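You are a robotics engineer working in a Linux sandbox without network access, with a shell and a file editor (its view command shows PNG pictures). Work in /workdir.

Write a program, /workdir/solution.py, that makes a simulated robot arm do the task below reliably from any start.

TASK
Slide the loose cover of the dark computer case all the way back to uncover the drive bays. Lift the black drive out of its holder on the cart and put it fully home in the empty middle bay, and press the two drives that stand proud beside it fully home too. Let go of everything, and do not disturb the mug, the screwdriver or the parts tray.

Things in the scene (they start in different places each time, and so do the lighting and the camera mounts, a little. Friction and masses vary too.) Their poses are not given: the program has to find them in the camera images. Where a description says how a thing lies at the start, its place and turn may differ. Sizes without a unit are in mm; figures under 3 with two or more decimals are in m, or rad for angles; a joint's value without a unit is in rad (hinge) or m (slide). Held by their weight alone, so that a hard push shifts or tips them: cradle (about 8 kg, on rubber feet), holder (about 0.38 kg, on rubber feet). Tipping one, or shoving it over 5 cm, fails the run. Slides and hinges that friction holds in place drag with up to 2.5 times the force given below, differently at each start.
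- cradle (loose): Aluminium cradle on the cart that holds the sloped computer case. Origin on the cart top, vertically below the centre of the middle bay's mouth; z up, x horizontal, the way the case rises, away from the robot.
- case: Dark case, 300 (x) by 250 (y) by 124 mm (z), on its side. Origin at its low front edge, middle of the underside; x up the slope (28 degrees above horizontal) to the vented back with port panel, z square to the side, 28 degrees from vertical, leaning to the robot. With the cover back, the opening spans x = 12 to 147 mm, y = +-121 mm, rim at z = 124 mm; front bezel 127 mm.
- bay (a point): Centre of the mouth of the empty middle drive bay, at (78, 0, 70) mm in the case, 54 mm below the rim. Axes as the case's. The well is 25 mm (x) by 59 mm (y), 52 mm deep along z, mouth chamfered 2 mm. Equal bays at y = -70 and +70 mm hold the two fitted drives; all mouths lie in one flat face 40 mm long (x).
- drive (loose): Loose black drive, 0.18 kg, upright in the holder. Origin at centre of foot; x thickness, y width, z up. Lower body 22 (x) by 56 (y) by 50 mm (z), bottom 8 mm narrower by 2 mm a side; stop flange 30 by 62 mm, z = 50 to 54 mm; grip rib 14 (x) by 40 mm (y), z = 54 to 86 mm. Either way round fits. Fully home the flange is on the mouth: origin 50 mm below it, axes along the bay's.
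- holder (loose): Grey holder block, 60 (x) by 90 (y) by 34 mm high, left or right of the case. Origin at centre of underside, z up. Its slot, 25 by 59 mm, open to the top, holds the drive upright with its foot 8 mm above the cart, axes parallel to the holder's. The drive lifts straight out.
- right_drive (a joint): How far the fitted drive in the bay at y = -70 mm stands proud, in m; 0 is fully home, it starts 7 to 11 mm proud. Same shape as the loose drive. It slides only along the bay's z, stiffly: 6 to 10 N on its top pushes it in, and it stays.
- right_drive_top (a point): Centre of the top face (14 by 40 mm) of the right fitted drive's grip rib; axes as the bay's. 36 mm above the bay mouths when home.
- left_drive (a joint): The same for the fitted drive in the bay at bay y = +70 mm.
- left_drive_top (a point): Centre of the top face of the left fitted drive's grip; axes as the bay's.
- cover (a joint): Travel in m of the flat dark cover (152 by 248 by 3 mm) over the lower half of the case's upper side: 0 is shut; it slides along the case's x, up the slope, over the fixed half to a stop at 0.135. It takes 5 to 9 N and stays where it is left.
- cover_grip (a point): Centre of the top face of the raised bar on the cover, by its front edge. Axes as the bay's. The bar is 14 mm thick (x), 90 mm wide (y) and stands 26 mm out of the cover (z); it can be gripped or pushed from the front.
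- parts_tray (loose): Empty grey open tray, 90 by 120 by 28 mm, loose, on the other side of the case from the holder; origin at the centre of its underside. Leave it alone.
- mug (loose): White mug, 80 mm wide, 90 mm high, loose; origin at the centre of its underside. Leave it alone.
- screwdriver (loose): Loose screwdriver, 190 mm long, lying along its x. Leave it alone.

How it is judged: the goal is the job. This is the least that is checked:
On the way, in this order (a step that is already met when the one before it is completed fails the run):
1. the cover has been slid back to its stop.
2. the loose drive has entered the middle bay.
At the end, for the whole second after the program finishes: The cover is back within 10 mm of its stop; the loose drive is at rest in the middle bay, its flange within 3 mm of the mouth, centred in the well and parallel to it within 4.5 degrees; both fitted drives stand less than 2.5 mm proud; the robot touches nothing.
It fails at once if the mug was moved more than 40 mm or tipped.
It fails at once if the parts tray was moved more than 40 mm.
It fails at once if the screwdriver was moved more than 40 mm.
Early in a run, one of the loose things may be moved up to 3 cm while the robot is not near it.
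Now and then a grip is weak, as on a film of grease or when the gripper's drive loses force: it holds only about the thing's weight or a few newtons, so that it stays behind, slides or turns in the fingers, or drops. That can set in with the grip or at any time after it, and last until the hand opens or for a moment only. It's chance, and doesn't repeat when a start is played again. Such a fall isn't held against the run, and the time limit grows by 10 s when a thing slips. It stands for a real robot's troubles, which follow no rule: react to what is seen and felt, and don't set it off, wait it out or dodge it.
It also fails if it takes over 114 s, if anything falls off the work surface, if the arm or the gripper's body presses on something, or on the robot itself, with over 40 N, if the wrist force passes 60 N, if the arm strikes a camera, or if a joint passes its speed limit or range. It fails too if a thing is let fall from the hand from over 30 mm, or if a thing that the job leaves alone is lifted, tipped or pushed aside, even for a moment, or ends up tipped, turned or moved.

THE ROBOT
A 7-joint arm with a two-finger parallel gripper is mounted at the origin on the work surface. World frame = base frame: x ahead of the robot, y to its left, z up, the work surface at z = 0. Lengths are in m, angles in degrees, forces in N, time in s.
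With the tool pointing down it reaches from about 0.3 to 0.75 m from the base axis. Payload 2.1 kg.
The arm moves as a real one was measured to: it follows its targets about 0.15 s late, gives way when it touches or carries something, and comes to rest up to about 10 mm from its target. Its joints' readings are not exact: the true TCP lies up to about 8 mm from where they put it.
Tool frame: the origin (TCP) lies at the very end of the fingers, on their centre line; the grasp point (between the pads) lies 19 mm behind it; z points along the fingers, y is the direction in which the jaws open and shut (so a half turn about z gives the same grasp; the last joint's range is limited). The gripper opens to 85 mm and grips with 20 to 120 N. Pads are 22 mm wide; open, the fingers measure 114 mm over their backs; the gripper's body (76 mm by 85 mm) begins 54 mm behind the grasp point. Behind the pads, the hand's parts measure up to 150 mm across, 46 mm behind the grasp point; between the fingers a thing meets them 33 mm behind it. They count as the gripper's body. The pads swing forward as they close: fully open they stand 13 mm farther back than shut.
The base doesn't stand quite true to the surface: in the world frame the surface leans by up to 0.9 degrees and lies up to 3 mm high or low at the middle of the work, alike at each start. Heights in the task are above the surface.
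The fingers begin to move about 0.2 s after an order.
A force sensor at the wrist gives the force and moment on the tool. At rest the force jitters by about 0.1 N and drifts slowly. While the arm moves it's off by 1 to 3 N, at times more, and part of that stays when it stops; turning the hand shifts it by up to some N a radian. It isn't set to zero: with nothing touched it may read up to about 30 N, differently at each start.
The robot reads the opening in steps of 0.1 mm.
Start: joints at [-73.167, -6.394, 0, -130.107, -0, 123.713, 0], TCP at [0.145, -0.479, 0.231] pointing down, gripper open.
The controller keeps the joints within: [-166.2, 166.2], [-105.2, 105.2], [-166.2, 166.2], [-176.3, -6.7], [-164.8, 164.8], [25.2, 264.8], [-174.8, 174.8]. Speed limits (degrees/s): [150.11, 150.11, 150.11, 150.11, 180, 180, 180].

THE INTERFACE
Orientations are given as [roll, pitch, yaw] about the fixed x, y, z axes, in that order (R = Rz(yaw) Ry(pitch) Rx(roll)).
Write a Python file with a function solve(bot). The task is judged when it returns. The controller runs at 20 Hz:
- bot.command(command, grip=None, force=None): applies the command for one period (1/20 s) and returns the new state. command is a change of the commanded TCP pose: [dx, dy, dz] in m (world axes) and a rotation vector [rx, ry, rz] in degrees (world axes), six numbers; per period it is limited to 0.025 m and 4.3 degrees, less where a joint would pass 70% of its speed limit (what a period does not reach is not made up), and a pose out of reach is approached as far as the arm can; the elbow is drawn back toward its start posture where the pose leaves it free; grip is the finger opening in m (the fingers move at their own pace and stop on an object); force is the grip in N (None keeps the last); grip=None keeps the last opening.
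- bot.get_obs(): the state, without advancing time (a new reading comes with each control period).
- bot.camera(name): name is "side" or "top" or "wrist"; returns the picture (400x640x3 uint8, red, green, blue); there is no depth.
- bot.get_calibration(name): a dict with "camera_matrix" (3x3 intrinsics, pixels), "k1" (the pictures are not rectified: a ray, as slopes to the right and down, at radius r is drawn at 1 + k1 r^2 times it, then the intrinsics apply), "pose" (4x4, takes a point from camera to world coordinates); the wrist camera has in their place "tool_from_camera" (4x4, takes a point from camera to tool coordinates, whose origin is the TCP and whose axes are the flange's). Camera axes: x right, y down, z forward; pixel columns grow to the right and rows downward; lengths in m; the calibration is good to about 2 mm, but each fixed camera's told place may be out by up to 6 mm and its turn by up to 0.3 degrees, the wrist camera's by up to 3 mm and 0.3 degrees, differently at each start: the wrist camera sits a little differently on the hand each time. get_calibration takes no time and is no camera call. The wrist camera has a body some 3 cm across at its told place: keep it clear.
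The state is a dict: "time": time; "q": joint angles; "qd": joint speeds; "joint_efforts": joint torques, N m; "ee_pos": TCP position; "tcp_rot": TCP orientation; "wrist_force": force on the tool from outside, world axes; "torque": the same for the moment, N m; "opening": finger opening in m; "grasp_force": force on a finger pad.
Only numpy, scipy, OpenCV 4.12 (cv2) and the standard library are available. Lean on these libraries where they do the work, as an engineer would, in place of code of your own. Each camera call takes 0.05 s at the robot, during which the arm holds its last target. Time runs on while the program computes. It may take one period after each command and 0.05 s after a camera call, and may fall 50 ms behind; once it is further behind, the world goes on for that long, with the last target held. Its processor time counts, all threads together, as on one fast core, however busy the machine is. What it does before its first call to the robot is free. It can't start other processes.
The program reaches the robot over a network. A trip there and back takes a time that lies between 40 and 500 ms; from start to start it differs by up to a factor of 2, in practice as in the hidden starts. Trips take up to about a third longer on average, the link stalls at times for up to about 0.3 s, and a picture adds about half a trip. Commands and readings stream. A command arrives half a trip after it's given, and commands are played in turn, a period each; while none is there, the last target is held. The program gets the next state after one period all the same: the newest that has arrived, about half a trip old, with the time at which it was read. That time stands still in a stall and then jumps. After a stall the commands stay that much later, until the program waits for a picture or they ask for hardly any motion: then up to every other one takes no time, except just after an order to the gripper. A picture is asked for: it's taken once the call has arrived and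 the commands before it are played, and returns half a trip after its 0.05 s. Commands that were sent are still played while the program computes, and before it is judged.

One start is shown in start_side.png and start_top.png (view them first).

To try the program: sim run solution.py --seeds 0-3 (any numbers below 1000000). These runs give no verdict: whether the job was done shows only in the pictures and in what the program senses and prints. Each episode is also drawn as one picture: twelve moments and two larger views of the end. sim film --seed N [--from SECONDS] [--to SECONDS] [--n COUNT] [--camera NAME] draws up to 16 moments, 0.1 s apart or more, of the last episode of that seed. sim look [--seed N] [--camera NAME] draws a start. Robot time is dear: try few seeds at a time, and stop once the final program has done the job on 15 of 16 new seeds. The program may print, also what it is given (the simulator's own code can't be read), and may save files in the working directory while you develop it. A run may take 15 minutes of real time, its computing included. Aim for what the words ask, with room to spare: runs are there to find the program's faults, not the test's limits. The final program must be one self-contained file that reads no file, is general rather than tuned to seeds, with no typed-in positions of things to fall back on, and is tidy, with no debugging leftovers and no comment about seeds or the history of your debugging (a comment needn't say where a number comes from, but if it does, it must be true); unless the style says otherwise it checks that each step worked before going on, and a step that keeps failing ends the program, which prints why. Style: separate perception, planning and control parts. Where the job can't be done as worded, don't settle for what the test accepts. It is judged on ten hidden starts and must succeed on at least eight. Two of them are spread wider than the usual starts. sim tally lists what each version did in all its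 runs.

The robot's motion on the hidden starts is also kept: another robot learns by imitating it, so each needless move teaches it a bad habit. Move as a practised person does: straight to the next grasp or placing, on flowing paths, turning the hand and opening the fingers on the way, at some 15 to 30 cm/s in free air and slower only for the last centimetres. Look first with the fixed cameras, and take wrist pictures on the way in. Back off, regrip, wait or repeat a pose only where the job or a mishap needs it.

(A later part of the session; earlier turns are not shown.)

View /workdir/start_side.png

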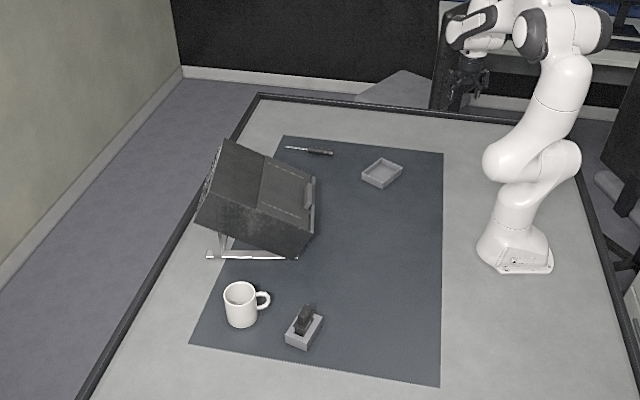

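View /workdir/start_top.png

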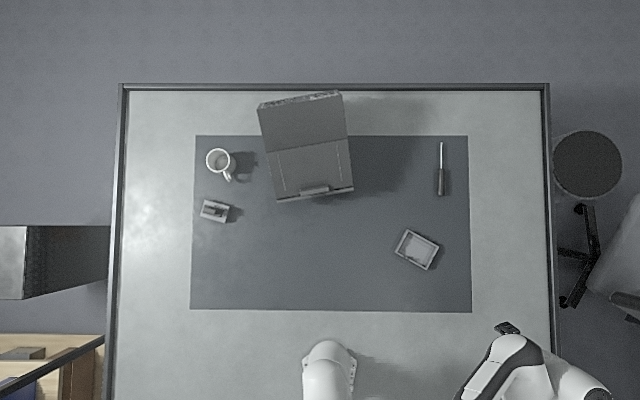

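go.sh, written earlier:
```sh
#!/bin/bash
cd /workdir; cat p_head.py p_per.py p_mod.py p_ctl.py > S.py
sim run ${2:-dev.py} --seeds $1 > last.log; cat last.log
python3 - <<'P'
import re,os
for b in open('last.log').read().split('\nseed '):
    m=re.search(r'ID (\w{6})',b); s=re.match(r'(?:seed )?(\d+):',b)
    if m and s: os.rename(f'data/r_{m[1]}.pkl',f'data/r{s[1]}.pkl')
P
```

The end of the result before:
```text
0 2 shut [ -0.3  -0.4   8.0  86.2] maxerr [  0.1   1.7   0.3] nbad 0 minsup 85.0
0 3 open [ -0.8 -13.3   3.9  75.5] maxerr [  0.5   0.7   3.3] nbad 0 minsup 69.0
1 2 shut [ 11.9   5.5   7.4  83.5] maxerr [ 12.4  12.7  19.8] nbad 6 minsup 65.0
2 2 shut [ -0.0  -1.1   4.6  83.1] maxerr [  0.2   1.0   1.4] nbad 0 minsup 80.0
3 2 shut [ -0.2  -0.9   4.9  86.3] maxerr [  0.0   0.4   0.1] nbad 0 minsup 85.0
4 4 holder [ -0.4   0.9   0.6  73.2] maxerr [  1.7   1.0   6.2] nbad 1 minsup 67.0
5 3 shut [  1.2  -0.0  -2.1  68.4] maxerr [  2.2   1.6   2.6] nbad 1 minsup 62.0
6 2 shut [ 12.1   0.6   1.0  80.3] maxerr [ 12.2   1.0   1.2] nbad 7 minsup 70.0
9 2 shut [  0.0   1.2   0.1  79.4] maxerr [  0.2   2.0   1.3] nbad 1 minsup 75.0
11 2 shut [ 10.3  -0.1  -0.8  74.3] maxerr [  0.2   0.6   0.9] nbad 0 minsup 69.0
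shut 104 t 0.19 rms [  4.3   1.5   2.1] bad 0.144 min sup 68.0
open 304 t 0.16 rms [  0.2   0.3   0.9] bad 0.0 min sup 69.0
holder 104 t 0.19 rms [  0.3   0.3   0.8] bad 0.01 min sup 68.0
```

```bash
cd /workdir && cat p_head.py p_per.py p_mod.py
```

```bash
cd /workdir && cat p_plan.py p_ctl.py
```

```bash
cd /workdir && cat p_task.py; cat dev.py go.sh lg.py t9.py ov.py; sim tally
```

```text
"""Open a computer case, seat its two proud drives and fit a third one.

The program has three parts and a task on top of them:
  perception  fits wire-frame models of the things to the edges in the pictures,
  planning    turns the things' poses into hand poses and smooth paths,
  control     streams the paths to the arm and handles contact.
Poses are 4x4 matrices in metres; the models' sizes are written in millimetres.
"""
import itertools
from collections import deque

import cv2
import numpy as np
from scipy.spatial.transform import Rotation

cv2.setNumThreads(1)

MM = 1e-3
PERIOD = 0.05
X, Y, Z = np.eye(3)


class StepFailed(Exception):
    """A step of the job did not work; the message says why."""


# =============================================================================
# Geometry
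# =============================================================================

def pose(position=(0, 0, 0), rotvec=(0, 0, 0)):
    matrix = np.eye(4)
    matrix[:3, :3] = cv2.Rodrigues(np.asarray(rotvec, float))[0]
    matrix[:3, 3] = position
    return matrix


def shift(x=0.0, y=0.0, z=0.0):
    """A translation given in millimetres."""
    return pose(np.array([x, y, z]) * MM)


def turn(axis, degrees):
    return pose(rotvec=axis * np.radians(degrees))


def inverse(matrix):
    return np.linalg.inv(matrix)


def transform(matrix, points):
    return points @ matrix[:3, :3].T + matrix[:3, 3]


def difference(a, b):
    """The move from pose b to pose a: translation and rotation vector, world axes."""
    rotvec = Rotation.from_matrix(a[:3, :3] @ b[:3, :3].T).as_rotvec()
    return np.r_[a[:3, 3] - b[:3, 3], rotvec]


def displaced(matrix, move):
    """The pose that lies `move` (as `difference` gives it) from `matrix`."""
    result = pose(rotvec=move[3:]) @ matrix
    result[:3, 3] = matrix[:3, 3] + move[:3]
    return result


def unit(vectors):
    return vectors / np.maximum(np.linalg.norm(vectors, axis=-1, keepdims=True), 1e-12)


# =============================================================================
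# Perception
# =============================================================================

class Model:
    """Edges to look for and boxes that hide them; parts may slide along joints."""

    def __init__(self, joint_axes=()):
        self.joint_axes = np.reshape(joint_axes, (-1, 3)).astype(float)
        self.edges = []
        self.solids = []

    def _slides(self, joint):
        slides = np.zeros_like(self.joint_axes)
        if joint is not None:
            slides[joint] = self.joint_axes[joint]
        return slides

    def line(self, start, end, joint=None):
        self.edges.append((np.array(start) * MM, np.array(end) * MM, self._slides(joint)))

    def outline(self, xs, ys, z, joint=None):
        for x in xs:
            self.line((x, ys[0], z), (x, ys[1], z), joint)
        for y in ys:
            self.line((xs[0], y, z), (xs[1], y, z), joint)

    def posts(self, xs, ys, zs, joint=None):
        for x, y in itertools.product(xs, ys):
            self.line((x, y, zs[0]), (x, y, zs[1]), joint)

    def solid(self, xs, ys, zs, joint=None):
        self.solids.append((np.array([xs, ys, zs]).T * MM, self._slides(joint)))

    def block(self, xs, ys, zs, joint=None):
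        """A solid with its upright edges and the outline of its top."""
        self.solid(xs, ys, zs, joint)
        self.posts(xs, ys, zs, joint)
        self.outline(xs, ys, zs[1], joint)

    def sample(self, spacing, joints):
        """Points along the edges, their directions and how the joints move them."""
        starts, ends, slides = (np.array(column) for column in zip(*self.edges))
        counts = np.maximum(1, np.linalg.norm(ends - starts, axis=1) / spacing + 0.5).astype(int)
        edge = np.repeat(np.arange(len(counts)), counts)
        shares = (np.arange(len(edge)) - (counts.cumsum() - counts)[edge] + 0.5) / counts[edge]
        spans = (ends - starts)[edge]
        return starts[edge] + shares[:, None] * spans + joints @ slides[edge], unit(spans), slides[edge]

    def hides(self, eye, points, joints):
        """Which of the points lie behind a solid, seen from `eye` (model frame)."""
        if not self.solids:
            return np.zeros(len(points), bool)
        boxes = np.array([box + joints @ slide for box, slide in self.solids])
        boxes += np.array([[0.3], [-0.3]]) * MM
        low, high = (boxes - eye).transpose(1, 2, 0)[..., None] / (points - eye + 1e-12).T.copy()[:, None]
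        enter, leave = np.minimum(low, high).max(0), np.maximum(low, high).min(0)
        return ((enter < leave) & (enter < 1) & (leave > 0)).any(0)


class Estimate:
    """A model's pose and joint values, and the share of its edges that the pictures confirm."""

    def __init__(self, model, placement, joints=None, support=0.0):
        self.model = model
        self.pose = placement
        self.joints = np.zeros(len(model.joint_axes)) if joints is None else np.array(joints, float)
        self.support = support

    def moved(self, motion):
        return Estimate(self.model, motion @ self.pose, self.joints)

    def turned(self, angles, axis=Z, pivot=None):
        """Copies turned by each angle (degrees) about an axis through `pivot` or the origin."""
        centre = pose(self.pose[:3, 3] if pivot is None else pivot)
        return [self.moved(centre @ turn(axis, angle) @ inverse(centre)) for angle in angles]

    def hides(self, eye, points):
        back = inverse(self.pose)
        return self.model.hides(transform(back, eye), transform(back, points), self.joints)


class View:
    """One picture, its camera, and the known things that stand in the line of sight."""

    def __init__(self, image, calibration, camera_pose, obstacles=()):
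        self.matrix = np.asarray(calibration["camera_matrix"])
        self.k1 = float(calibration["k1"])
        self.pose = np.asarray(camera_pose)
        self.obstacles = list(obstacles)
        self.image = cv2.GaussianBlur(np.sqrt(image.astype(np.float32) + 8), (0, 0), 0.7)
        self.height, self.width = image.shape[:2]
        self._fields = {}

    def project(self, points):
        """Pixels of world points, and whether they are in the picture."""
        local = (points - self.pose[:3, 3]) @ self.pose[:3, :3]
        depth = np.maximum(local[..., 2], 1e-3)
        u, v = local[..., 0] / depth, local[..., 1] / depth
        radius2 = u * u + v * v
        stretch = 1 + self.k1 * np.minimum(radius2, 2)
        u = u * stretch * self.matrix[0, 0] + self.matrix[0, 2]
        v = v * stretch * self.matrix[1, 1] + self.matrix[1, 2]
        inside = (u > 2) & (u < self.width - 3) & (v > 2) & (v < self.height - 3)
        return np.stack([u, v], -1), inside

    def pixel_size(self, point):
        return np.linalg.norm(point - self.pose[:3, 3]) / self.matrix[0, 0]

    def brightness(self, points):
        pixels = self.project(points)[0].astype(np.float32)
        return cv2.remap(self.image, pixels[None], None, cv2.INTER_LINEAR)[0].mean(1)

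    def edge_field(self, blur):
        """Edge directions as double-angle vectors, of about unit length on any clear edge."""
        if not self._fields:
            gx = cv2.Sobel(self.image, -1, 1, 0, scale=1 / 8)
            gy = cv2.Sobel(self.image, -1, 0, 1, scale=1 / 8)
            channels = np.full((1, 3), 1 / 3)
            cos2 = cv2.transform(gx * gx - gy * gy, channels)
            sin2 = cv2.transform(2 * gx * gy, channels)
            strength = cv2.magnitude(cos2, sin2) + 0.08 ** 2
            self._fields[0] = cv2.merge([cos2 / strength, sin2 / strength])
        if blur not in self._fields:
            self._fields[blur] = cv2.GaussianBlur(self._fields[0], (0, 0), blur)
        return self._fields[blur]

    def samples(self, estimate, spacing):
        """The model's visible edge points, about `spacing` pixels apart (model frame)."""
        step = spacing * self.pixel_size(estimate.pose[:3, 3])
        points, tangents, slides = estimate.model.sample(step, estimate.joints)
        world = transform(estimate.pose, points)
        seen = self.project(world)[1]
        for thing in [estimate] + self.obstacles:
            seen &= ~thing.hides(self.pose[:3, 3], world)
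        return points[seen], tangents[seen], slides[seen]

    def edge_scores(self, points, tangents, blur):
        """How well the picture shows an edge of the given direction at each world point."""
        pixels, inside = self.project(points)
        along = self.project(points + MM * tangents)[0] - pixels
        du, dv = along[..., 0], along[..., 1]
        index = (pixels[..., 1] + 0.5).astype(int) * self.width + (pixels[..., 0] + 0.5).astype(int)
        field = self.edge_field(blur).reshape(-1, 2).take(index * inside, axis=0)
        agreement = field[..., 0] * (dv * dv - du * du) - field[..., 1] * 2 * du * dv
        return inside * agreement / (du * du + dv * dv + 1e-12)

    def weights(self, points, tangents):
        """Sample weights that count the picture's upright edges as much as its level ones."""
        along = np.abs(self.project(points + MM * tangents)[0] - self.project(points)[0])
        upright = (along[:, 1] > 0.5 * along[:, 0]).astype(int)
        weights = 1 / (np.bincount(upright)[upright] + 0.1 * len(points))
        return weights / weights.sum()

    def support(self, estimate):
        """How well the picture bears out an estimate's edges: 0 not at all, 1 fully."""
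        points, tangents, _ = self.samples(estimate, 3)
        points, tangents = transform(estimate.pose, points), tangents @ estimate.pose[:3, :3].T
        return self.edge_scores(points, tangents, 0) @ self.weights(points, tangents)

    def match_edges(self, pixels, along, reach):
        """Distance across each expected edge to the edge in the picture, and whether there is one."""
        across = along[:, ::-1] * (-1, 1)
        offsets = np.arange(-reach - 1, reach + 1.1, 0.5)
        strips = (pixels[:, None, None] + offsets[:, None, None] * across[:, None, None]
                  + np.arange(-3, 4, 1.5)[:, None] * along[:, None, None])
        grid = strips.reshape(len(pixels), -1, 2).astype(np.float32)
        colours = cv2.remap(self.image, grid, None, cv2.INTER_LINEAR, borderMode=cv2.BORDER_REPLICATE)
        profile = np.einsum("nosc->noc", colours.reshape(*strips.shape[:3], 3)) / strips.shape[2]
        slope = np.sqrt(((profile[:, 2:] - profile[:, :-2]) ** 2).mean(-1))
        left, middle, right = slope[:, :-2], slope[:, 1:-1], slope[:, 2:]
        offsets = offsets[2:-2]
        peaks = (middle >= left) & (middle > right) & (middle > 0.06)
        merit = peaks * np.sqrt(middle) * np.exp(-0.5 * (offsets / (0.7 * reach)) ** 2)
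        best = np.arange(len(pixels)), merit.argmax(1)
        curvature = np.minimum(left[best] - 2 * middle[best] + right[best], -1e-6)
        return offsets[best[1]] + 0.25 * (left[best] - right[best]) / curvature, peaks[best]


def grid(step, *reaches):
    """All combinations of offsets within +-reach on each axis."""
    axes = [step * np.arange(-round(reach / step), round(reach / step) + 1) for reach in reaches]
    return np.stack(np.meshgrid(*axes, indexing="ij"), -1).reshape(-1, len(reaches))


def search(views, starts, reach, step, spacing, keep=1, axes=np.eye(3)):
    """The best places for a model among the estimates `starts`, each shifted over a grid (mm)."""
    shifts, step = grid(step, *reach) @ axes.T * MM, step * MM
    scores = np.zeros((len(starts), len(shifts)))
    for view in views:
        blur = round(0.5 * step / view.pixel_size(starts[0].pose[:3, 3]))
        for row, start in zip(scores, starts):
            points, tangents, _ = view.samples(start, spacing)
            if len(points):
                points, tangents = transform(start.pose, points), tangents @ start.pose[:3, :3].T
                weights = view.weights(points, tangents) / len(views)
                row += view.edge_scores(points + shifts[:, None], tangents, blur) @ weights
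    found = []
    for _ in range(keep):
        i, j = np.unravel_index(scores.argmax(), scores.shape)
        found.append(starts[i].moved(pose(shifts[j])))
        found[-1].support = scores[i, j]
        scores[:, np.abs(shifts - shifts[j]).max(1) < 2.5 * step] = -1
    return found


def search_joint(views, guess, joint, values):
    """The estimate with one joint set to the value (mm) at which its edges fit best."""
    scores = np.zeros(len(values))
    for view in views:
        points, tangents, slides = view.samples(guess, 6)
        moving = slides[:, joint].any(1)
        travel = values * MM - guess.joints[joint]
        moved = transform(guess.pose, points[moving] + travel[:, None, None] * slides[moving, joint])
        scores += view.edge_scores(moved, tangents[moving] @ guess.pose[:3, :3].T, 1).sum(1)
    joints = guess.joints.copy()
    joints[joint] = values[scores.argmax()] * MM
    return Estimate(guess.model, guess.pose, joints, guess.support)


def refine(views, guess, doubt, reaches=(5, 3, 2, 2)):
    """Fit a model to the nearest edges by robust Gauss-Newton steps.

    `doubt` holds the guess's standard deviations: shift (mm) and turn (degrees) about
    the model's axes, then the joints (mm). `reaches` are the edge search ranges in pixels.
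    """
    sigma = np.array(doubt, float) * MM
    sigma[3:6] = np.radians(doubt[3:6])
    state = np.zeros(len(sigma))
    current = guess
    for reach in reaches:
        rows, gaps = [], []
        for view in views:
            points, tangents, slides = view.samples(current, 5)
            if len(points) < 10:
                return Estimate(guess.model, guess.pose, guess.joints)
            motions = np.concatenate([np.broadcast_to(np.eye(3), (len(points), 3, 3)),
                                      np.cross(np.eye(3), points[:, None]), slides,
                                      tangents[:, None]], 1)
            world = transform(current.pose, points)
            pixels = view.project(world)[0]
            nudged = view.project(transform(current.pose, points[:, None] + 1e-4 * motions))[0]
            flow = (nudged - pixels[:, None]) / 1e-4
            along = unit(flow[:, -1])
            gap, found = view.match_edges(pixels, along, reach)
            rows.append(np.einsum("npk,nk->np", flow[:, :-1], along[:, ::-1] * (-1, 1))[found])
            gaps.append(gap[found])
        rows, gaps = np.vstack(rows) * sigma, np.concatenate(gaps)
        misfit = gaps
        for _ in range(5):
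            weighted = rows.T / (1 + (misfit / (0.35 * reach)) ** 2) ** 2
            step = np.linalg.solve(weighted @ rows + np.eye(len(state)), weighted @ gaps - state)
            misfit = gaps - rows @ step
        state += step
        change = state * sigma
        current = Estimate(guess.model, guess.pose @ pose(change[:3], change[3:6]),
                           guess.joints + change[6:])
    current.support = np.mean([view.support(current) for view in views])
    return current


def evidence(view, estimate):
    """The length of picture edge that an estimate explains, in samples."""
    points, tangents, _ = view.samples(estimate, 2)
    return view.edge_scores(transform(estimate.pose, points), tangents @ estimate.pose[:3, :3].T, 0).sum()


def best(estimates):
    return max(estimates, key=lambda estimate: estimate.support)


# ---- The things -------------------------------------------------------------

SLOPE = 28
CASE_HEIGHT = 21                    # of the case's low front edge above the cart
COVER_TRAVEL = 135
BAR_FRONT, BAR_TOP = 17, 154        # the cover's bar in the case, with the cover shut
BAY_X, MOUTH_Z, HOME_Z = 78, 70, 20
RIB_TOP = 86
COVER, RIGHT, LEFT, MIDDLE = range(4)
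BAY_Y = {RIGHT: -70, LEFT: 70, MIDDLE: 0}


def add_drive_head(model, x=0, y=0, z=0, joint=None):
    """The flange and grip rib of a drive whose foot is at (x, y, z)."""
    model.block((x - 15, x + 15), (y - 31, y + 31), (z + 50, z + 54), joint)
    model.block((x - 7, x + 7), (y - 20, y + 20), (z + 54, z + RIB_TOP), joint)


def case_model(opened):
    """The case with its joints COVER, RIGHT and LEFT; opened, it shows the bays."""
    model = Model([X, Z, Z])
    model.solid((0, 300), (-125, 125), (0, 4))
    model.solid((0, 12), (-125, 125), (0, 125))
    model.solid((147, 300), (-125, 125), (0, 124))
    model.outline((0, 300), (-125, 125), 0)
    model.posts((0, 300), (-125, 125), (0, 124))
    model.outline((0, 12), (-125, 125), 125)
    model.line((300, -125, 124), (300, 125, 124))
    for side in (-1, 1):
        model.solid((0, 300), sorted((121 * side, 125 * side)), (0, 124))
        model.line((12, 125 * side, 124), (300, 125 * side, 124))
    model.solid((12, 164), (-124, 124), (125, 128), COVER)
    model.outline((12, 164), (-124, 124), 128, COVER)
    model.block((BAR_FRONT, BAR_FRONT + 14), (-45, 45), (128, BAR_TOP), COVER)
    if opened:
        for y in (-121, 121):
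            model.line((12, y, 124), (147, y, 124))
        model.outline((BAY_X - 20, BAY_X + 20), (-106, 106), MOUTH_Z)
        for bay in (RIGHT, LEFT):
            add_drive_head(model, BAY_X, BAY_Y[bay], HOME_Z, bay)
    return model


def holder_model(loaded):
    model = Model()
    model.block((-30, 30), (-45, 45), (0, 34))
    model.outline((-30, 30), (-45, 45), 1)
    if loaded:
        model.block((-11, 11), (-28, 28), (34, 58))
        add_drive_head(model, z=8)
    else:
        model.outline((-12.5, 12.5), (-29.5, 29.5), 34)
    return model


def held_drive_model():
    """The drive's silhouette between the fingers; its ribbed faces are only clutter there."""
    model = Model()
    model.solid((-7, 7), (-20, 20), (54, RIB_TOP))
    model.line((7, -20, RIB_TOP), (7, 20, RIB_TOP))
    model.block((-15, 15), (-31, 31), (50, 54))
    model.block((-11, 11), (-28, 28), (8, 50))
    model.outline((-11, 11), (-28, 28), 8)
    return model


def drive_head_model():
    model = Model()
    add_drive_head(model)
    return model


def hand_model(opening):
    """The fingers and their links, which hide part of every wrist picture."""
    model = Model()
    half, tip = opening / MM / 2, -13 * (opening / 0.085) ** 2
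    for side in (-1, 1):
        model.solid((-11.5, 11.5), sorted((side * half, side * (half + 8))), (-60, tip))
        model.solid((-8, 8), sorted((side * half, side * (half + 16))), (-60, tip - 2))
        model.solid((-13, 13), sorted((side * (half - 4), side * (half + 40))), (-110, tip - 40))
    return model


SHUT_CASE = case_model(opened=False)
OPEN_CASE = case_model(opened=True)
LOADED_HOLDER = holder_model(True)
EMPTY_HOLDER = holder_model(False)
HELD_DRIVE = held_drive_model()
DRIVE_HEAD = drive_head_model()


# ---- Finding them -----------------------------------------------------------

def polish(views, guess, reach, step, turn_step, spacing):
    """Search finely around a coarse find."""
    return search(views, guess.turned(np.arange(-1, 2) * turn_step), reach, step, spacing)[0]


def find_case(top, side):
    """Search the arm's reach for the case in the fixed cameras' pictures."""
    views = [top, side]
    guess = Estimate(SHUT_CASE, shift(550, 0, CASE_HEIGHT) @ turn(Y, -SLOPE), (8 * MM, 0, 0))
    rough = search([top], guess.turned(range(-32, 33, 4)), (190, 260, 0), 12, 18, keep=5)
    case = best(polish(views, start, (12, 12, 0), 4, 1.5, 8) for start in rough)
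    case = search_joint(views, case, COVER, np.arange(0, 40, 2))
    return refine(views, case, (5, 5, 5, 0.5, 0.5, 1, 3, 0, 0), (3, 2, 2))


def find_holder(top, side, case):
    """Search both sides of the case for the holder with the drive in it."""
    views, rough = [top, side], []
    for sign in (-1, 1):
        guess = Estimate(LOADED_HOLDER, pose(case[:3, 3] * (1, 1, 0)) @ shift(-80, sign * 340))
        rough += search([top], guess.turned(range(-45, 46, 15)), (180, 160, 0), 8, 7, keep=4)
    holder = best(polish(views, start, (9, 9, 0), 3, 5, 4) for start in rough)
    return refine(views, holder, (5, 5, 3, 0.3, 0.3, 4), (2, 2))


def fit_case(view, rough, covers):
    """Fit the case from a coarse find; `covers` are the cover's travels to try (mm)."""
    starts = search_joint([view], rough, COVER, covers).turned((-1, 0, 1))
    start = search([view], starts, (4, 8, 10), 2, 25, axes=rough.pose[:3, :3])[0]
    return refine([view], search_joint([view], start, COVER, covers),
                  (4, 4, 4, 0.7, 0.7, 1, 3, 2, 2), (6, 4, 2, 2))


def locate_shut_case(view, guess, max_cover):
    """Fix the case and its cover from the wrist camera, though the case may have been moved."""

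    def merit(case):
        # The bezel's edges and the cover's look alike, but only the bezel has a dark gap behind it.
        bezel, gap = (view.brightness(transform(case.pose, MM * (grid(20, 0, 100, 0) + (x, 0, 125))))
                      for x in (7, 14))
        rise = (case.pose[2, 3] - guess.pose[2, 3]) / MM
        return case.support + 0.1 * np.tanh(np.median(bezel - gap) / 2) - (rise / 60) ** 2

    starts = [Estimate(SHUT_CASE, guess.pose, (cover * MM, 0, 0)) for cover in (3, 10, 17)]
    roughs = [search([view], start.turned((-1.5, 1.5)), (50, 50, 10), 5, 30)[0] for start in starts]
    return max((fit_case(view, rough, np.arange(max_cover)) for rough in roughs), key=merit)


def locate_open_case(view, guess):
    """Fix the case, its cover and its fitted drives from the wrist camera."""
    roughs = search([view], guess.turned((-2, 0, 2)), (40, 40, 10), 5, 30, keep=2)
    return best(fit_case(view, rough, np.arange(COVER_TRAVEL - 20, COVER_TRAVEL + 6)) for rough in roughs)


def locate_holder(view, guess):
    """Fix the holder from the wrist camera, though it may have been moved."""
    rough = search([view], guess.turned(range(-15, 16, 5)), (50, 50, 10), 5, 18, keep=3)
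    holder = best(polish([view], start, (6, 6, 8), 2, 2.5, 10) for start in rough)
    return refine([view], holder, (4, 4, 4, 0.7, 0.7, 2), (4, 3, 2, 2))


def locate_held_drive(view, hand, expected):
    """Fix the drive between the fingers, where it may have slid down or swung under its weight."""
    guess = Estimate(HELD_DRIVE, expected)
    slid = Estimate(HELD_DRIVE, expected @ shift(z=-8))
    starts = slid.turned(range(-8, 41, 4), hand[:3, 1], transform(hand, -10 * MM * Z))
    rough = search([view], starts, (8, 0, 14), 2, 5, keep=5, axes=hand[:3, :3])
    fits = [refine([view], start, (2, 1.5, 2, 0.7, 2, 1), (6, 4, 2, 2)) for start in [guess] + rough]
    return max(fits, key=lambda fit: evidence(view, fit) * (1.15 if fit is fits[0] else 1))


def locate_bay_drive(view, case):
    """Fix the drive in the middle bay, however far in it is."""
    guess = Estimate(DRIVE_HEAD, case @ shift(BAY_X, 0, HOME_Z + 18))
    rough = search([view], [guess], (2, 2, 20), 1, 5, axes=case[:3, :3])[0]
    return refine([view], rough, (1, 1, 3, 0.5, 1, 1), (3, 2, 2))
```

```text

# =============================================================================
# Planning
# =============================================================================

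FAST, BRISK, SLOW = 0.28, 0.18, 0.08        # m/s: free air, near things, last centimetres

# The hand leans up the slope from the case's normal, which keeps the elbow off its limit.
PUSH_LEAN, WORK_LEAN = 21, 10
PUSH_HEIGHT = 142
PAD_HALF_WIDTH = 11


def hand_at(frame, x, y, z, lean):
    """The hand pointing down a thing's z axis, jaws along its y axis, TCP at (x, y, z) mm."""
    return frame @ shift(x, y, z) @ turn(Y, lean) @ turn(X, 180)


# The hand in the drive's frame, with the pads on the two ends of the rib.
GRASP = hand_at(np.eye(4), 0, 0, 75, WORK_LEAN) @ shift(z=17)


def side_of(case, placement):
    """+1 if the pose lies to the left of the case, -1 if to the right."""
    return 1 if transform(inverse(case), placement[:3, 3])[1] > 0 else -1


def line(start, goal, speed):
    """Poses one period apart on the straight way to the goal."""
    move = difference(goal, start)
    duration = max(np.linalg.norm(move[:3]) / speed, np.linalg.norm(move[3:]) / np.radians(55))
    count = max(1, round(duration / PERIOD))
    return [displaced(start, move * i / count) for i in range(1, count + 1)]


def swing(start, goal):
    """Waypoints to the goal that curve around the robot's base instead of cutting close to it."""
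    move = difference(goal, start)
    radii = np.linalg.norm(start[:2, 3]), np.linalg.norm(goal[:2, 3])
    route = []
    for share in np.linspace(0, 1, 7)[1:]:
        waypoint = displaced(start, move * share)
        waypoint[:2, 3] = unit(waypoint[:2, 3]) * np.interp(share, (0, 1), radii)
        route.append((waypoint, FAST))
    return route


def route_to_case(start, case):
    """To the pose from which the wrist camera sees the bezel and the cover's bar."""
    return swing(start, hand_at(case, 38, 0, 215, PUSH_LEAN))


def pushing_pose(case, cover, gap=0, lift=0):
    """The closed fingers `gap` mm in front of the bar when the cover has travelled `cover` mm."""
    lean = np.radians(PUSH_LEAN)
    reach = PAD_HALF_WIDTH / np.cos(lean) + (BAR_TOP - PUSH_HEIGHT) * np.tan(lean)
    return hand_at(case, BAR_FRONT + cover - reach - gap, 0, PUSH_HEIGHT + lift, PUSH_LEAN)


def route_to_bar(case, cover):
    """Down well in front of the bar, so that a case moved since the picture is not hit from above."""
    return [(pushing_pose(case, cover, 40, 36), BRISK), (pushing_pose(case, cover, 26), 0.12)]


def pressing_pose(case, bay, height):
    """The closed fingertips `height` mm above where a drive's top is when it is home."""
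    return hand_at(case, BAY_X, BAY_Y[bay], HOME_Z + RIB_TOP + 1 + height, WORK_LEAN)


def bay_view(case, bay):
    """The pose above a bay from which the wrist camera sees all bays and the cover's edge."""
    return hand_at(case, BAY_X + 8, BAY_Y[bay], 165, WORK_LEAN)


def drive_at(frame, x, y, z, grasp):
    """The hand pose that puts the held drive's foot at (x, y, z) mm in a thing's frame."""
    return frame @ shift(x, y, z) @ grasp


def holder_view(holder):
    return drive_at(holder, 0, 0, 105, GRASP)


def route_to_holder(case, holder):
    """Out of the case, over its side wall and down to the view of the holder."""
    side = side_of(case, holder)
    return [(hand_at(case, BAY_X, side * 85, 180, WORK_LEAN), BRISK),
            (drive_at(holder, 0, -side * 50, 150, GRASP), FAST), (holder_view(holder), BRISK)]


def route_to_grasp(holder):
    return [(drive_at(holder, 0, 0, 60, GRASP), BRISK), (drive_at(holder, 0, 0, 8, GRASP), SLOW)]


def over_wall(case, holder, grasp):
    """Waypoints that take the held drive over the case's side wall, from the outside in."""
    side = side_of(case, holder)
    return [(drive_at(case, BAY_X - 15, side * 195, 160, grasp), FAST),
            (drive_at(case, BAY_X, side * 30, 160, grasp), FAST)]


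def above_bay(case, grasp):
    return drive_at(case, BAY_X, 0, 118, grasp)


def route_to_bay(case, holder, grasp):
    """Straight up out of the holder, then over the wall to above the middle bay."""
    return [(drive_at(holder, 0, 0, 30, grasp), SLOW), (drive_at(holder, 0, 0, 85, grasp), BRISK),
            *over_wall(case, holder, grasp), (above_bay(case, grasp), BRISK)]


def route_back_to_holder(case, holder, grasp):
    """Out of the case with a drive that has swung, and to above the holder with it upright."""
    return [*over_wall(case, holder, GRASP @ shift(z=-15))[::-1], (drive_at(holder, 0, 0, 70, grasp), BRISK)]


def swing_angle(grasp):
    """How far (degrees) the drive has turned in the fingers."""
    return np.degrees(np.linalg.norm(difference(grasp, GRASP)[3:]))


# =============================================================================
# Control
# =============================================================================

class Friction:
    """Predicts how far joint friction will hold the compliant arm back from its target."""

    # Modified Denavit-Hartenberg rows: link length, link twist, joint offset.
    LINKS = ((0, 0, 0.333), (0, -90, 0), (0, 90, 0.316), (0.0825, 90, 0),
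             (-0.0825, -90, 0.384), (0, 90, 0), (0.088, 90, 0.107))
    JOINT_STIFFNESS = np.diag([40, 30, 50, 25, 35, 25, 10])
    FLANGE_STIFFNESS = np.diag([750, 750, 750, 15, 15, 15])
    JOINT_DAMPING = np.diag([4.5, 6.7, 5.6, 5.6, 3.4, 2.2, 1.1])
    FLANGE_DAMPING = np.diag([35, 35, 35, 2, 2, 2])
    LAG = 0.12
    TORQUES = np.array([0.95, 1.2, 0.6, 0.8, 0.85, 0.8, 0.4])
    SHARE = 0.8         # a little less than all of it, so that the arm does not overshoot
    REVERSAL = 0.003    # joint travel over which the friction torque builds up

    def __init__(self):
        self.direction = np.zeros(7)
        self.compliance = np.zeros((3, 3))

    def lead(self, state, move):
        """The offset to add to the target while the TCP makes `move` in this period."""
        frames = [np.eye(4)]
        for (length, twist, offset), angle in zip(self.LINKS, state["q"]):
            frames.append(frames[-1] @ pose(length * X, np.radians(twist) * X)
                          @ pose(offset * Z, np.radians(angle) * Z))
        axes, origins = np.array(frames)[1:, :3, 2], np.array(frames)[1:, :3, 3]
        tcp, flange = (np.hstack([np.cross(axes, point - origins), axes]).T
                       for point in (state["ee_pos"], origins[-1]))
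        drift = np.radians(state["qd"]) * PERIOD
        travel = drift + np.linalg.pinv(tcp) @ (move - tcp @ drift)
        self.direction = np.clip(self.direction + travel / self.REVERSAL, -1, 1)
        stiffness = self.JOINT_STIFFNESS + flange.T @ self.FLANGE_STIFFNESS @ flange
        self.compliance = tcp[:3] @ np.linalg.solve(stiffness, tcp[:3].T)
        damping = self.JOINT_DAMPING + flange.T @ self.FLANGE_DAMPING @ flange
        velocity = np.linalg.pinv(tcp) @ move / PERIOD
        torques = self.SHARE * self.TORQUES * self.direction + damping @ velocity
        return tcp @ (np.linalg.solve(stiffness, torques) - self.LAG * velocity)


class Arm:
    """Streams smoothed targets to the robot and trims away the error that remains."""

    SMOOTHING = np.hanning(12)[1:-1] / np.hanning(12).sum()
    TRIM_GAIN = 0.8
    TRIM_LIMIT = np.r_[[12 * MM] * 3, [np.radians(3)] * 3]

    def __init__(self, bot):
        self.bot = bot
        self.states = deque([bot.get_obs()], 6)
        self.target = self.reference = self.aim = self.sent = self.pose
        self.targets = deque([self.target] * len(self.SMOOTHING), len(self.SMOOTHING))
        self.trail = deque([self.target] * 15, 15)
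        self.trim = np.zeros(6)
        self.error = np.zeros(6)
        self.friction = Friction()
        self.finger_order = (None, None)
        self.calm = 0

    @property
    def state(self):
        return self.states[-1]

    @property
    def pose(self):
        rotation = Rotation.from_euler("xyz", self.state["tcp_rot"], degrees=True)
        return pose(self.state["ee_pos"], rotation.as_rotvec())

    @property
    def opening(self):
        return self.state["opening"] / MM

    def rate(self, key, periods):
        """How fast a reading has changed over the last periods."""
        old = self.states[max(-len(self.states), -1 - periods)]
        elapsed = max(self.state["time"] - old["time"], PERIOD)
        return (np.asarray(self.state[key]) - old[key]) / elapsed

    def set_fingers(self, opening, force=None):
        """Order an opening (mm); the fingers move while the arm goes on."""
        self.finger_order = (opening * MM, force)

    def step(self, target, free=True):
        """One control period toward the target; the trim adapts only in free air."""
        self.target = target
        self.targets.append(target)
        self.reference = np.tensordot(self.SMOOTHING, np.array(self.targets), 1)
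        self.reference[:3, :3] = Rotation.from_matrix(self.reference[:3, :3]).as_matrix()
        self.trail.append(self.reference)
        aim = displaced(self.reference, self.trim)
        wanted = displaced(aim, self.friction.lead(self.state, difference(aim, self.aim)))
        move = difference(wanted, self.sent)
        move /= max(1, np.linalg.norm(move[:3]) / 0.024, np.linalg.norm(move[3:]) / np.radians(4.2))
        self.aim, self.sent = aim, displaced(self.sent, move)
        state = self.bot.command(np.r_[move[:3], np.degrees(move[3:])], *self.finger_order)
        self.finger_order = (None, None)
        if state["time"] > self.state["time"]:
            self.states.append(state)
            self._track(free)

    def _track(self, free):
        """Measure the error against the nearest of the recent targets, whatever the link's delay."""
        trail = np.array(self.trail)[:-3]
        shares = np.linspace(0, 1, 8)[:, None, None]
        trail = (trail[:-1, None] + shares * np.diff(trail, axis=0)[:, None]).reshape(-1, 4, 4)
        actual = self.pose
        gaps = (((trail - actual)[:, :3] * (0.1, 0.1, 0.1, 1)) ** 2).sum((1, 2))
        self.error = difference(trail[gaps.argmin()], actual)
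        self.calm = max(self.calm - 1, 0)
        if free and not self.calm:
            gain = self.TRIM_GAIN / (1 + (np.linalg.norm(trail[-1, :3, 3] - trail[0, :3, 3]) / 0.08) ** 2)
            self.trim = np.clip(self.trim + gain * PERIOD * self.error, -self.TRIM_LIMIT, self.TRIM_LIMIT)

    def follow(self, route, watch=None):
        """Pass through (pose, speed) waypoints without stopping; `watch` is called every period."""
        for goal, speed in route:
            for target in line(self.target, goal, speed):
                self.step(target)
                if watch:
                    watch()

    def settle(self, speed=0.02):
        """Let the arm finish its move, until it is seen to be slower than `speed`."""
        for i in range(40):
            finishing = i < len(self.SMOOTHING)
            if not finishing and np.linalg.norm(self.rate("ee_pos", 2)) < speed:
                break
            self.step(self.target, free=finishing)

    def hold(self, seconds, until=lambda: False, free=True):
        """Keep the target until the condition holds or the time is up."""
        for _ in range(round(seconds / PERIOD)):
            if until():
                break
            self.step(self.target, free)

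    def line_up(self, axis, tolerance):
        """Wait, if need be, until the error across the axis is within the tolerance (mm)."""
        self.hold(2.5, lambda: np.linalg.norm(np.cross(self.error[:3], axis)) < tolerance * MM)

    def halt(self):
        """Drop the part of the move that the smoothing still holds back."""
        self.target = self.reference
        self.targets.extend([self.target] * len(self.SMOOTHING))

    def push(self, direction, end, speeds, max_force, min_slide=0):
        """Push until a stop is felt near the pose `end`; returns how far short of it (mm) that was.

        A stop is the hand standing still under more force than it took to slide, after at
        least `min_slide` mm of sliding, or else any lasting force above `max_force`. Readings
        come late, so the change from the faster of the two speeds to the slower one is timed
        by the target and by how far the arm gives under the sliding force.
        """
        unloaded = np.median([state["wrist_force"] for state in self.states], 0)
        touched_at, sliding_forces = None, []
        while True:
            short = (end[:3, 3] - self.state["ee_pos"]) @ direction / MM
            load = unloaded - np.median([state["wrist_force"] for state in self.states][-3:], 0)
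            force = load @ direction
            moving = self.rate("ee_pos", 2) @ direction > 0.006
            if force < 3:
                touched_at = None
            elif touched_at is None:
                touched_at = short
            elif moving:
                sliding_forces.append(force)
            drag = np.median(sliding_forces or [0])
            give = drag * direction @ self.friction.compliance @ direction
            to_go = (end[:3, 3] - self.target[:3, 3]) @ direction + give

            slid = touched_at is not None and touched_at - short >= min_slide
            stopped = slid and short < 6 and not moving and force > drag + 2.5
            blocked = force > max_force or np.linalg.norm(np.cross(load, direction)) > 30
            missed = short < (-10 if touched_at is None else -30) or to_go < -80 * MM
            if stopped or blocked or missed:
                self.halt()
                return short
            speed = np.clip((to_go - 3 * MM) / 0.12, speeds[1], speeds[0])
            speed = np.interp(force / max_force, (0.55, 0.9), (speed, 0.012))
            self.step(pose(direction * speed * PERIOD) @ self.target, free=False)

    def unload(self, direction, clearance):
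        """Draw back from a push until the hand is `clearance` mm off the thing."""
        depth = (self.target[:3, 3] - self.state["ee_pos"]) @ direction + clearance * MM
        for target in line(self.target, pose(-direction * max(depth, 0)) @ self.target, 0.12):
            self.step(target, free=False)
        self.calm = 10

    def fixed_view(self, name):
        calibration = self.bot.get_calibration(name)
        return View(self.bot.camera(name), calibration, calibration["pose"])

    def wrist_view(self):
        """Come to rest and take a wrist picture."""
        self.settle()
        image = self.bot.camera("wrist")
        self.states.append(self.bot.get_obs())
        self.trail.extend([self.reference] * len(self.trail))
        calibration = self.bot.get_calibration("wrist")
        hand = Estimate(hand_model(self.state["opening"]), self.pose)
        return View(image, calibration, self.pose @ calibration["tool_from_camera"], [hand])
```

```text

# =============================================================================
# The job
# =============================================================================

TRIES = 3
SEEN = 0.5              # share of a model's edges that a picture must confirm
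GRIP_FORCE = 70
PICK_OPENING, RELEASE_OPENING = 66, 56
MAX_SWING = 12          # degrees; a drive turned farther in the fingers is gripped anew


class DriveLost(Exception):
    """The drive has left the fingers."""


class GripWeak(Exception):
    """The fingers have lost their force while the drive is still in its holder."""


def seen(estimate, name):
    if estimate.support < SEEN:
        raise StepFailed(f"the {name} is not to be seen (edge support {estimate.support:.2f})")
    return estimate


class Job:
    """The steps of the task, with the latest estimates of the case and the holder."""

    def __init__(self, bot):
        self.arm = Arm(bot)
        self.case = self.holder = None
        self.last_held = None

    def run(self):
        self.survey()
        # The drive farther from the holder goes first, so that the hand ends on the holder's side.
        bays = (RIGHT, LEFT) if side_of(self.case.pose, self.holder.pose) > 0 else (LEFT, RIGHT)
        self.open_cover(bays[0])
        for bay in bays:
            self.press_home(bay)
        self.fit_drive()
        self.finish()

    # ---- Looking ------------------------------------------------------------

    def survey(self):
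        for _ in range(TRIES):
            top, side = self.arm.fixed_view("top"), self.arm.fixed_view("side")
            self.case = find_case(top, side)
            top.obstacles = side.obstacles = [self.case]
            self.holder = find_holder(top, side, self.case.pose)
            if min(self.case.support, self.holder.support) >= SEEN:
                return
        raise StepFailed("the fixed cameras do not show the case and the holder")

    def look_at_bays(self, view, proud=0):
        joints = np.array([COVER_TRAVEL, proud, proud]) * MM
        return locate_case(view, Estimate(OPEN_CASE, self.case.pose, joints), np.arange(115, 141))

    # ---- The cover and the fitted drives -------------------------------------

    def open_cover(self, first_bay):
        arm = self.arm
        arm.set_fingers(0, GRIP_FORCE)
        for _ in range(TRIES):
            if self.case.model is SHUT_CASE:
                arm.follow(route_to_case(arm.target, self.case.pose))
                self.case = seen(locate_case(arm.wrist_view(), self.case, np.arange(115)), "case")
            case = self.case.pose
            arm.follow(route_to_bar(case, self.case.joints[COVER] / MM))
            short = arm.push(case[:3, 0], pushing_pose(case, COVER_TRAVEL), (0.13, 0.02), 28, min_slide=10)
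            arm.unload(case[:3, 0], 15)
            if short > 30:
                arm.follow([(pose(50 * MM * case[:3, 2]) @ arm.target, BRISK)])
                continue
            arm.follow([(bay_view(case, first_bay), BRISK)])
            opened = self.look_at_bays(arm.wrist_view(), proud=9)
            print(f"cover: stopped {short:.1f} mm short, seen at {opened.joints[COVER] / MM:.1f} mm")
            if opened.support >= SEEN:
                self.case = opened
                if abs(short) < 5 or opened.joints[COVER] / MM > COVER_TRAVEL - 3:
                    return
        raise StepFailed("the cover does not go back to its stop")

    def press_home(self, bay):
        arm = self.arm
        for attempt in range(TRIES):
            if attempt:
                arm.follow([(bay_view(self.case.pose, bay), BRISK)])
                self.case = seen(self.look_at_bays(arm.wrist_view()), "open case")
            case = self.case.pose
            arm.follow([(pressing_pose(case, bay, 40), BRISK), (pressing_pose(case, bay, 16), SLOW)])
            short = arm.push(-case[:3, 2], pressing_pose(case, bay, 0), (0.045, 0.025), 31, min_slide=4)
            arm.unload(-case[:3, 2], 40)
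            print(f"drive at y = {BAY_Y[bay]}: pressed to {short:.1f} mm above home")
            if -7 < short < 5.5:
                return
        raise StepFailed(f"the drive at y = {BAY_Y[bay]} mm does not go home")

    # ---- The loose drive ------------------------------------------------------

    def fit_drive(self):
        arm = self.arm
        arm.set_fingers(PICK_OPENING)
        arm.follow(route_to_holder(self.case.pose, self.holder.pose))
        for _ in range(TRIES + 1):
            try:
                self.take_from_holder()
                if self.insert():
                    return
            except DriveLost:
                print("the drive has slipped out of the fingers", arm.state["time"], transform(inverse(self.case.pose), (self.last_held @ inverse(GRASP))[:3, 3]) / MM)
                arm.halt()
                arm.set_fingers(RELEASE_OPENING)
                foot = self.last_held @ inverse(GRASP)
                if np.linalg.norm(difference(foot, self.case.pose @ shift(BAY_X, 0, 60))[:3]) < 70 * MM:
                    arm.follow([(drive_at(self.case.pose, BAY_X, 0, 90, GRASP), BRISK)])
                    return
                arm.set_fingers(PICK_OPENING)
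            arm.follow([(holder_view(self.holder.pose), BRISK)])
        raise StepFailed("the drive keeps slipping")

    def check_grip(self):
        if self.arm.opening < 34:
            raise DriveLost
        self.last_held = self.arm.pose

    def take_from_holder(self):
        """Grip the drive and carry it to above the bay; a grip felt to be weak is renewed at once."""
        arm = self.arm
        self.holder = seen(locate_holder(arm.wrist_view(), self.holder), "drive in its holder")
        holder = self.holder.pose
        approach = route_to_grasp(holder)
        grasp_height = approach[-1][0][2, 3]

        def watch():
            if arm.state["grasp_force"] < GRIP_FORCE / 5 and arm.reference[2, 3] < grasp_height + 22 * MM:
                raise GripWeak
            self.check_grip()

        arm.follow(approach)
        arm.hold(0.3)
        for _ in range(TRIES):
            arm.set_fingers(0, GRIP_FORCE)
            arm.hold(2, lambda: arm.opening < 41 and abs(arm.rate("opening", 1)) < 0.02, free=False)
            self.last_held = arm.pose
            try:
                return arm.follow(route_to_bay(self.case.pose, holder, GRASP), watch)
            except GripWeak:
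                print("the grip is weak; gripping again")
                arm.halt()
                arm.follow(approach[-1:])
                arm.hold(0.3)
                arm.set_fingers(RELEASE_OPENING)
                arm.hold(1.5, lambda: arm.opening > RELEASE_OPENING - 3, free=False)
        raise StepFailed("the fingers do not get a grip on the drive")

    def look_at_held_drive(self, grasp):
        """A wrist picture with the held drive as an obstacle, and the hand in that drive's frame."""
        view = self.arm.wrist_view()
        self.check_grip()
        hand = self.arm.pose
        drive = seen(locate_held_drive(view, hand, hand @ inverse(grasp)), "held drive")
        view.obstacles.append(drive)
        grasp = inverse(drive.pose) @ hand
        print("held", (GRASP @ inverse(grasp))[:3, 3] / MM, swing_angle(grasp), drive.support)
        return view, grasp

    def insert(self):
        """Put the held drive home; False if it had to go back to the holder for a new grip."""
        arm = self.arm
        for _ in range(TRIES):
            view, grasp = self.look_at_held_drive(GRASP)
            if swing_angle(grasp) > MAX_SWING:
                self.put_back(grasp)
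                return False
            self.case = seen(self.look_at_bays(view), "open case")
            case = self.case.pose
            arm.follow([(drive_at(case, BAY_X, 0, MOUTH_Z + 10, grasp), 0.07)], self.check_grip)
            arm.line_up(case[:3, 2], 2.5)
            short = arm.push(-case[:3, 2], drive_at(case, BAY_X, 0, HOME_Z, grasp), (0.055, 0.025), 16)
            print(f"loose drive: stopped {short:.1f} mm above home", self.case.joints / MM)
            if short < 5:
                self.release(case[:3, 2], RELEASE_OPENING)
                return True
            arm.unload(-case[:3, 2], 15)
            arm.follow([(above_bay(case, grasp), SLOW)], self.check_grip)
        raise StepFailed("the drive does not go into the middle bay")

    def put_back(self, grasp):
        arm = self.arm
        arm.follow(route_back_to_holder(self.case.pose, self.holder.pose, grasp), self.check_grip)
        for _ in range(TRIES):
            view, grasp = self.look_at_held_drive(GRASP)
            holder = seen(locate_holder(view, Estimate(EMPTY_HOLDER, self.holder.pose)), "holder").pose
            arm.follow([(drive_at(holder, 0, 0, 44, grasp), 0.06)], self.check_grip)
            arm.line_up(Z, 2)
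            if arm.push(-Z, drive_at(holder, 0, 0, 8, grasp), (0.035, 0.02), 12) < 8:
                self.release(Z, PICK_OPENING)
                return
            arm.unload(-Z, 15)
            arm.follow([(drive_at(holder, 0, 0, 70, grasp), SLOW)], self.check_grip)
        raise StepFailed("the drive does not go back into its holder")

    def release(self, up, opening):
        """Let go of the drive and draw the fingers off its rib."""
        arm = self.arm
        arm.set_fingers(opening)
        arm.unload(-up, -3)
        arm.hold(1.5, lambda: arm.opening > 46, free=False)
        arm.follow([(pose(up * 40 * MM) @ arm.target, 0.12)])

    def finish(self):
        """Check the whole job from above the bays, and press any drive that still stands proud."""
        arm = self.arm
        for _ in range(TRIES):
            arm.follow([(bay_view(self.case.pose, MIDDLE), BRISK)])
            view = arm.wrist_view()
            self.case = seen(self.look_at_bays(view), "open case")
            drive = seen(locate_bay_drive(view, self.case.pose), "drive in the middle bay")
            heights = np.r_[self.case.joints, (inverse(self.case.pose) @ drive.pose)[2, 3] - HOME_Z * MM] / MM
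            print("end", heights, self.case.support, drive.support)
            proud = [bay for bay in BAY_Y if heights[bay] > 3]
            if not proud:
                return
            arm.set_fingers(0)
            for bay in proud:
                self.press_home(bay)
        raise StepFailed("a drive still stands proud")


def solve(bot):
    try:
        Job(bot).run()
        print("Done: the cover is back and all three drives are home.")
    except StepFailed as failure:
        print(f"Stopped: {failure}.")
import sys,pickle,hashlib,importlib.util,traceback,time
sys.path.insert(0,'/workdir')
import numpy as np
import S
class Rec:
    def __init__(s,b): s.b=b; s.log=[]; s.pics=[]; s.cal={c:b.get_calibration(c) for c in('top','side','wrist')}; s.arm=None
    def command(s,c,grip=None,force=None):
        o=s.b.command(c,grip,force); a=s.arm
        s.log.append(dict(o=o,c=np.array(c),grip=grip,ref=a.reference,trim=a.trim.copy(),err=a.error.copy(),fn=[f.f_code.co_name for f in frames()])); return o
    def get_obs(s): return s.b.get_obs()
    def get_calibration(s,n): return s.b.get_calibration(n)
    def camera(s,n):
        im=s.b.camera(n); s.pics.append(dict(n=n,im=im,o=s.b.get_obs(),k=len(s.log),fn=[f.f_code.co_name for f in frames()])); return im
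def frames():
    f=sys._getframe(2);L=[]
    while f and f.f_globals.get('__name__')=='S': L.append(f); f=f.f_back
    return L
def solve(bot):
    r=Rec(bot); init=S.Arm.__init__; calls=[]
    def ini(self,b): init(self,b); r.arm=self
    S.Arm.__init__=ini
    def plain(x):
        if isinstance(x,S.Estimate): return dict(pose=x.pose,joints=x.joints,support=x.support)
        if isinstance(x,np.ndarray) or isinstance(x,(int,float,bool)): return x
        if isinstance(x,tuple): return tuple(plain(k) for k in x)
    for n in dir(S):
        if n.startswith(('find_','locate_')):
            def w(*a,f=getattr(S,n),n=n,**k):
                t=time.process_time(); e=f(*a,**k); calls.append(dict(n=n,pic=len(r.pics)-1,args=[plain(x) for x in a],out=plain(e),t=time.process_time()-t)); return e
            setattr(S,n,w)
    np.set_printoptions(precision=1,suppress=True,linewidth=200)
    try: S.solve(r)
    finally:
        print('sup',' '.join(f"{c['n'][2:].split('_',1)[1]}:{c['out']['support']:.2f}/{c['t']:.2f}" for c in calls if isinstance(c['out'],dict)))
        print('moved',[(c['out']['pose']-c['args'][1]['pose'])[:3,3]*1e3 for c in calls if c['n'] in('locate_case','locate_holder')])
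        r.camera('top'); r.camera('side')
        h=hashlib.md5(r.pics[0]['im'].tobytes()).hexdigest()[:6]; print('ID',h)
        pickle.dump(dict(log=r.log,pics=r.pics,cal=r.cal,calls=calls),open(f'/workdir/data/r_{h}.pkl','wb'))
#!/bin/bash
cd /workdir; cat p_head.py p_per.py p_mod.py p_plan.py p_ctl.py p_task.py > S.py
sim run ${2:-dev.py} --seeds $1 > last.log; cat last.log
python3 - <<'P'
import re,os
for b in open('last.log').read().split('\nseed '):
    m=re.search(r'ID (\w{6})',b); s=re.match(r'(?:seed )?(\d+):',b)
    if m and s: os.rename(f'data/r_{m[1]}.pkl',f'data/r{s[1]}.pkl')
P
import S,pickle,sys,numpy as np
from S import *
np.set_printoptions(precision=1,suppress=True,linewidth=220,formatter={'float':lambda x:f'{x:6.1f}'})
d=pickle.load(open(f'data/r{sys.argv[1]}.pkl','rb')); a,b,st=map(float,sys.argv[2:5])
C=[c for c in d['calls'] if c['n'] in('locate_shut_case','locate_case')][0]['out']['pose']
if len(sys.argv)>5: C=[c for c in d['calls'] if c['n']==sys.argv[5]][0]['out']['pose']
R=C[:3,:3]; F0=d['log'][0]['o']['wrist_force']
for i,l in enumerate(d['log']):
    o=l['o']
    if a<=o['time']<=b and i%st==0:
        print(f"{o['time']:5.2f}",'ref',transform(inverse(C),l['ref'][:3,3])*1e3,'act',transform(inverse(C),o['ee_pos'])*1e3,'err',l['err'][:3]@R*1e3,np.degrees(l['err'][3:]@R),'trim',l['trim'][:3]@R*1e3,'F',(o['wrist_force']-F0)@R,f"{o['opening']*1e3:.1f} {o['grasp_force']:.0f}",l['fn'][1])
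from ov import *
import time,glob
from multiprocessing import Pool
np.set_printoptions(precision=1,suppress=True,linewidth=220,formatter={'float':lambda x:f'{x:5.1f}'})
def one(s):
    rng=np.random.default_rng(0);d=load(s);c0=d['calls'][0]['out']['pose'];O=[]
    for c in d['calls']:
        if 'locate' in c['n'] and ('case' in c['n'] or 'holder' in c['n']):
            p=d['pics'][c['pic']];m=model(c,p)
            out=[];t=time.process_time()
            for k in range(8):
                v=view(d,p)
                v.obstacles+=[Estimate(HELD_DRIVE,k['out']['pose']) for k in d['calls'] if k['pic']==c['pic'] and 'held' in k['n']]
                a=.035 if k%2 else .004
                g=Estimate(m,displaced(c['out']['pose'],np.r_[rng.uniform(-a,a,2),rng.uniform(-a,a)/4,rng.normal(0,.007,2),rng.uniform(-a,a)*.7]),c['args'][1]['joints'][:3])
                e=locate_holder(v,g) if 'holder' in c['n'] else locate_shut_case(v,g,35 if c['pic']==2 else 115) if m is SHUT_CASE else locate_open_case(v,g)
                k=np.array([0,0,.08]) if 'holder' in c['n'] else np.array([.078,0,.07]) if m is OPEN_CASE else np.array([.02,0,.14])
                out.append(np.r_[(transform(inverse(c['out']['pose'])@e.pose,k)-k)*1e3,e.support*100])
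            out=np.array(out);ref=out[out[:,3].argmax()];err=np.abs(out-ref)[:,:3]
            O.append((s,c['pic'],'holder' if 'holder' in c['n'] else 'shut' if m is SHUT_CASE else 'open',(time.process_time()-t)/8,ref,err,out[:,3]))
    return O
with Pool(4) as pool: R=sum(pool.map(one,sys.argv[1:]),[])
for s,i,n,t,ref,err,sup in R:
    if (err>(2,2,4)).any() or (abs(ref[:3])>4).any(): print(s,i,n,ref,'maxerr',err.max(0),'nbad',(err>(2,2,4)).any(1).sum(),'minsup',sup.min().round())
for n in('shut','open','holder'):
    E=np.vstack([r[5] for r in R if r[2]==n]);print(n,len(E),'t',round(np.mean([r[3] for r in R if r[2]==n]),2),'rms',np.sqrt((E**2).mean(0)),'bad',(E>(2,2,4)).any(1).mean().round(3),'min sup',min(r[4][3] for r in R if r[2]==n).round())
import S,pickle,sys,numpy as np,cv2
from S import *
from viz import *
def load(s): return pickle.load(open(f'data/r{s}.pkl','rb'))
def P(o): return pose(o["ee_pos"], Rotation.from_euler("xyz", o["tcp_rot"], degrees=True).as_rotvec())
def view(d,p):
    cal=d['cal'][p['n']]
    if p['n']!='wrist': return View(p['im'],cal,cal['pose'])
    return View(p['im'],cal,P(p['o'])@cal['tool_from_camera'],[Estimate(hand_model(p['o']['opening']),P(p['o']))])
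def model(c,p):
    n=c['n']
    if 'shut' in n or n=='find_case': return SHUT_CASE
    if n=='locate_case' and c['args'][1]['joints'][0]<.1: return SHUT_CASE
    if 'open' in n or n=='locate_case': return OPEN_CASE
    if 'holder' in n and 'put_back' in p['fn']: return EMPTY_HOLDER
    if 'holder' in n: return LOADED_HOLDER
    return HELD_DRIVE if 'held' in n else DRIVE_HEAD
if __name__=='__main__':
  d=load(sys.argv[1]);ims=[]
  sel=eval(sys.argv[2]) if len(sys.argv)>2 else range(2,len(d['pics']))
  for i in sel:
    p=d['pics'][i]
    E=[Estimate(model(c,p),c['out']['pose'],c['out']['joints'][:3]) for c in d['calls'] if c['pic']==i and isinstance(c['out'],dict)]
    ims.append(draw(S,p['im'],view(d,p),E,1.5,sp=7))
  cv2.imwrite('z.png',mont(ims,2))
version 1, grab.py: 2 runs, on seeds 0-1; peak wrist force 0 N, highest fall 0 mm, largest shift of a thing to be left alone 0 mm
version 2, grab.py: 12 runs, on seeds 2-13; peak wrist force 0 N, highest fall 0 mm, largest shift of a thing to be left alone 0 mm
version 3, ex1.py: 1 runs, on seeds 2; peak wrist force 2 N, highest fall 0 mm, largest shift of a thing to be left alone 0 mm
version 4, dev.py: 1 runs, on seeds 2; peak wrist force 38 N, highest fall 0 mm, largest shift of a thing to be left alone 0 mm
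version 5, dev.py: 2 runs, on seeds 2-3; peak wrist force 39 N, highest fall 5 mm, largest shift of a thing to be left alone 1 mm
version 6, dev.py: 4 runs, on seeds 0-3; peak wrist force 40 N, highest fall 0 mm, largest shift of a thing to be left alone 0 mm
version 7, dev.py: 12 runs, on seeds 4-11; peak wrist force 50 N, highest fall 0 mm, largest shift of a thing to be left alone 0 mm
The program as it stands hasn't run.
```

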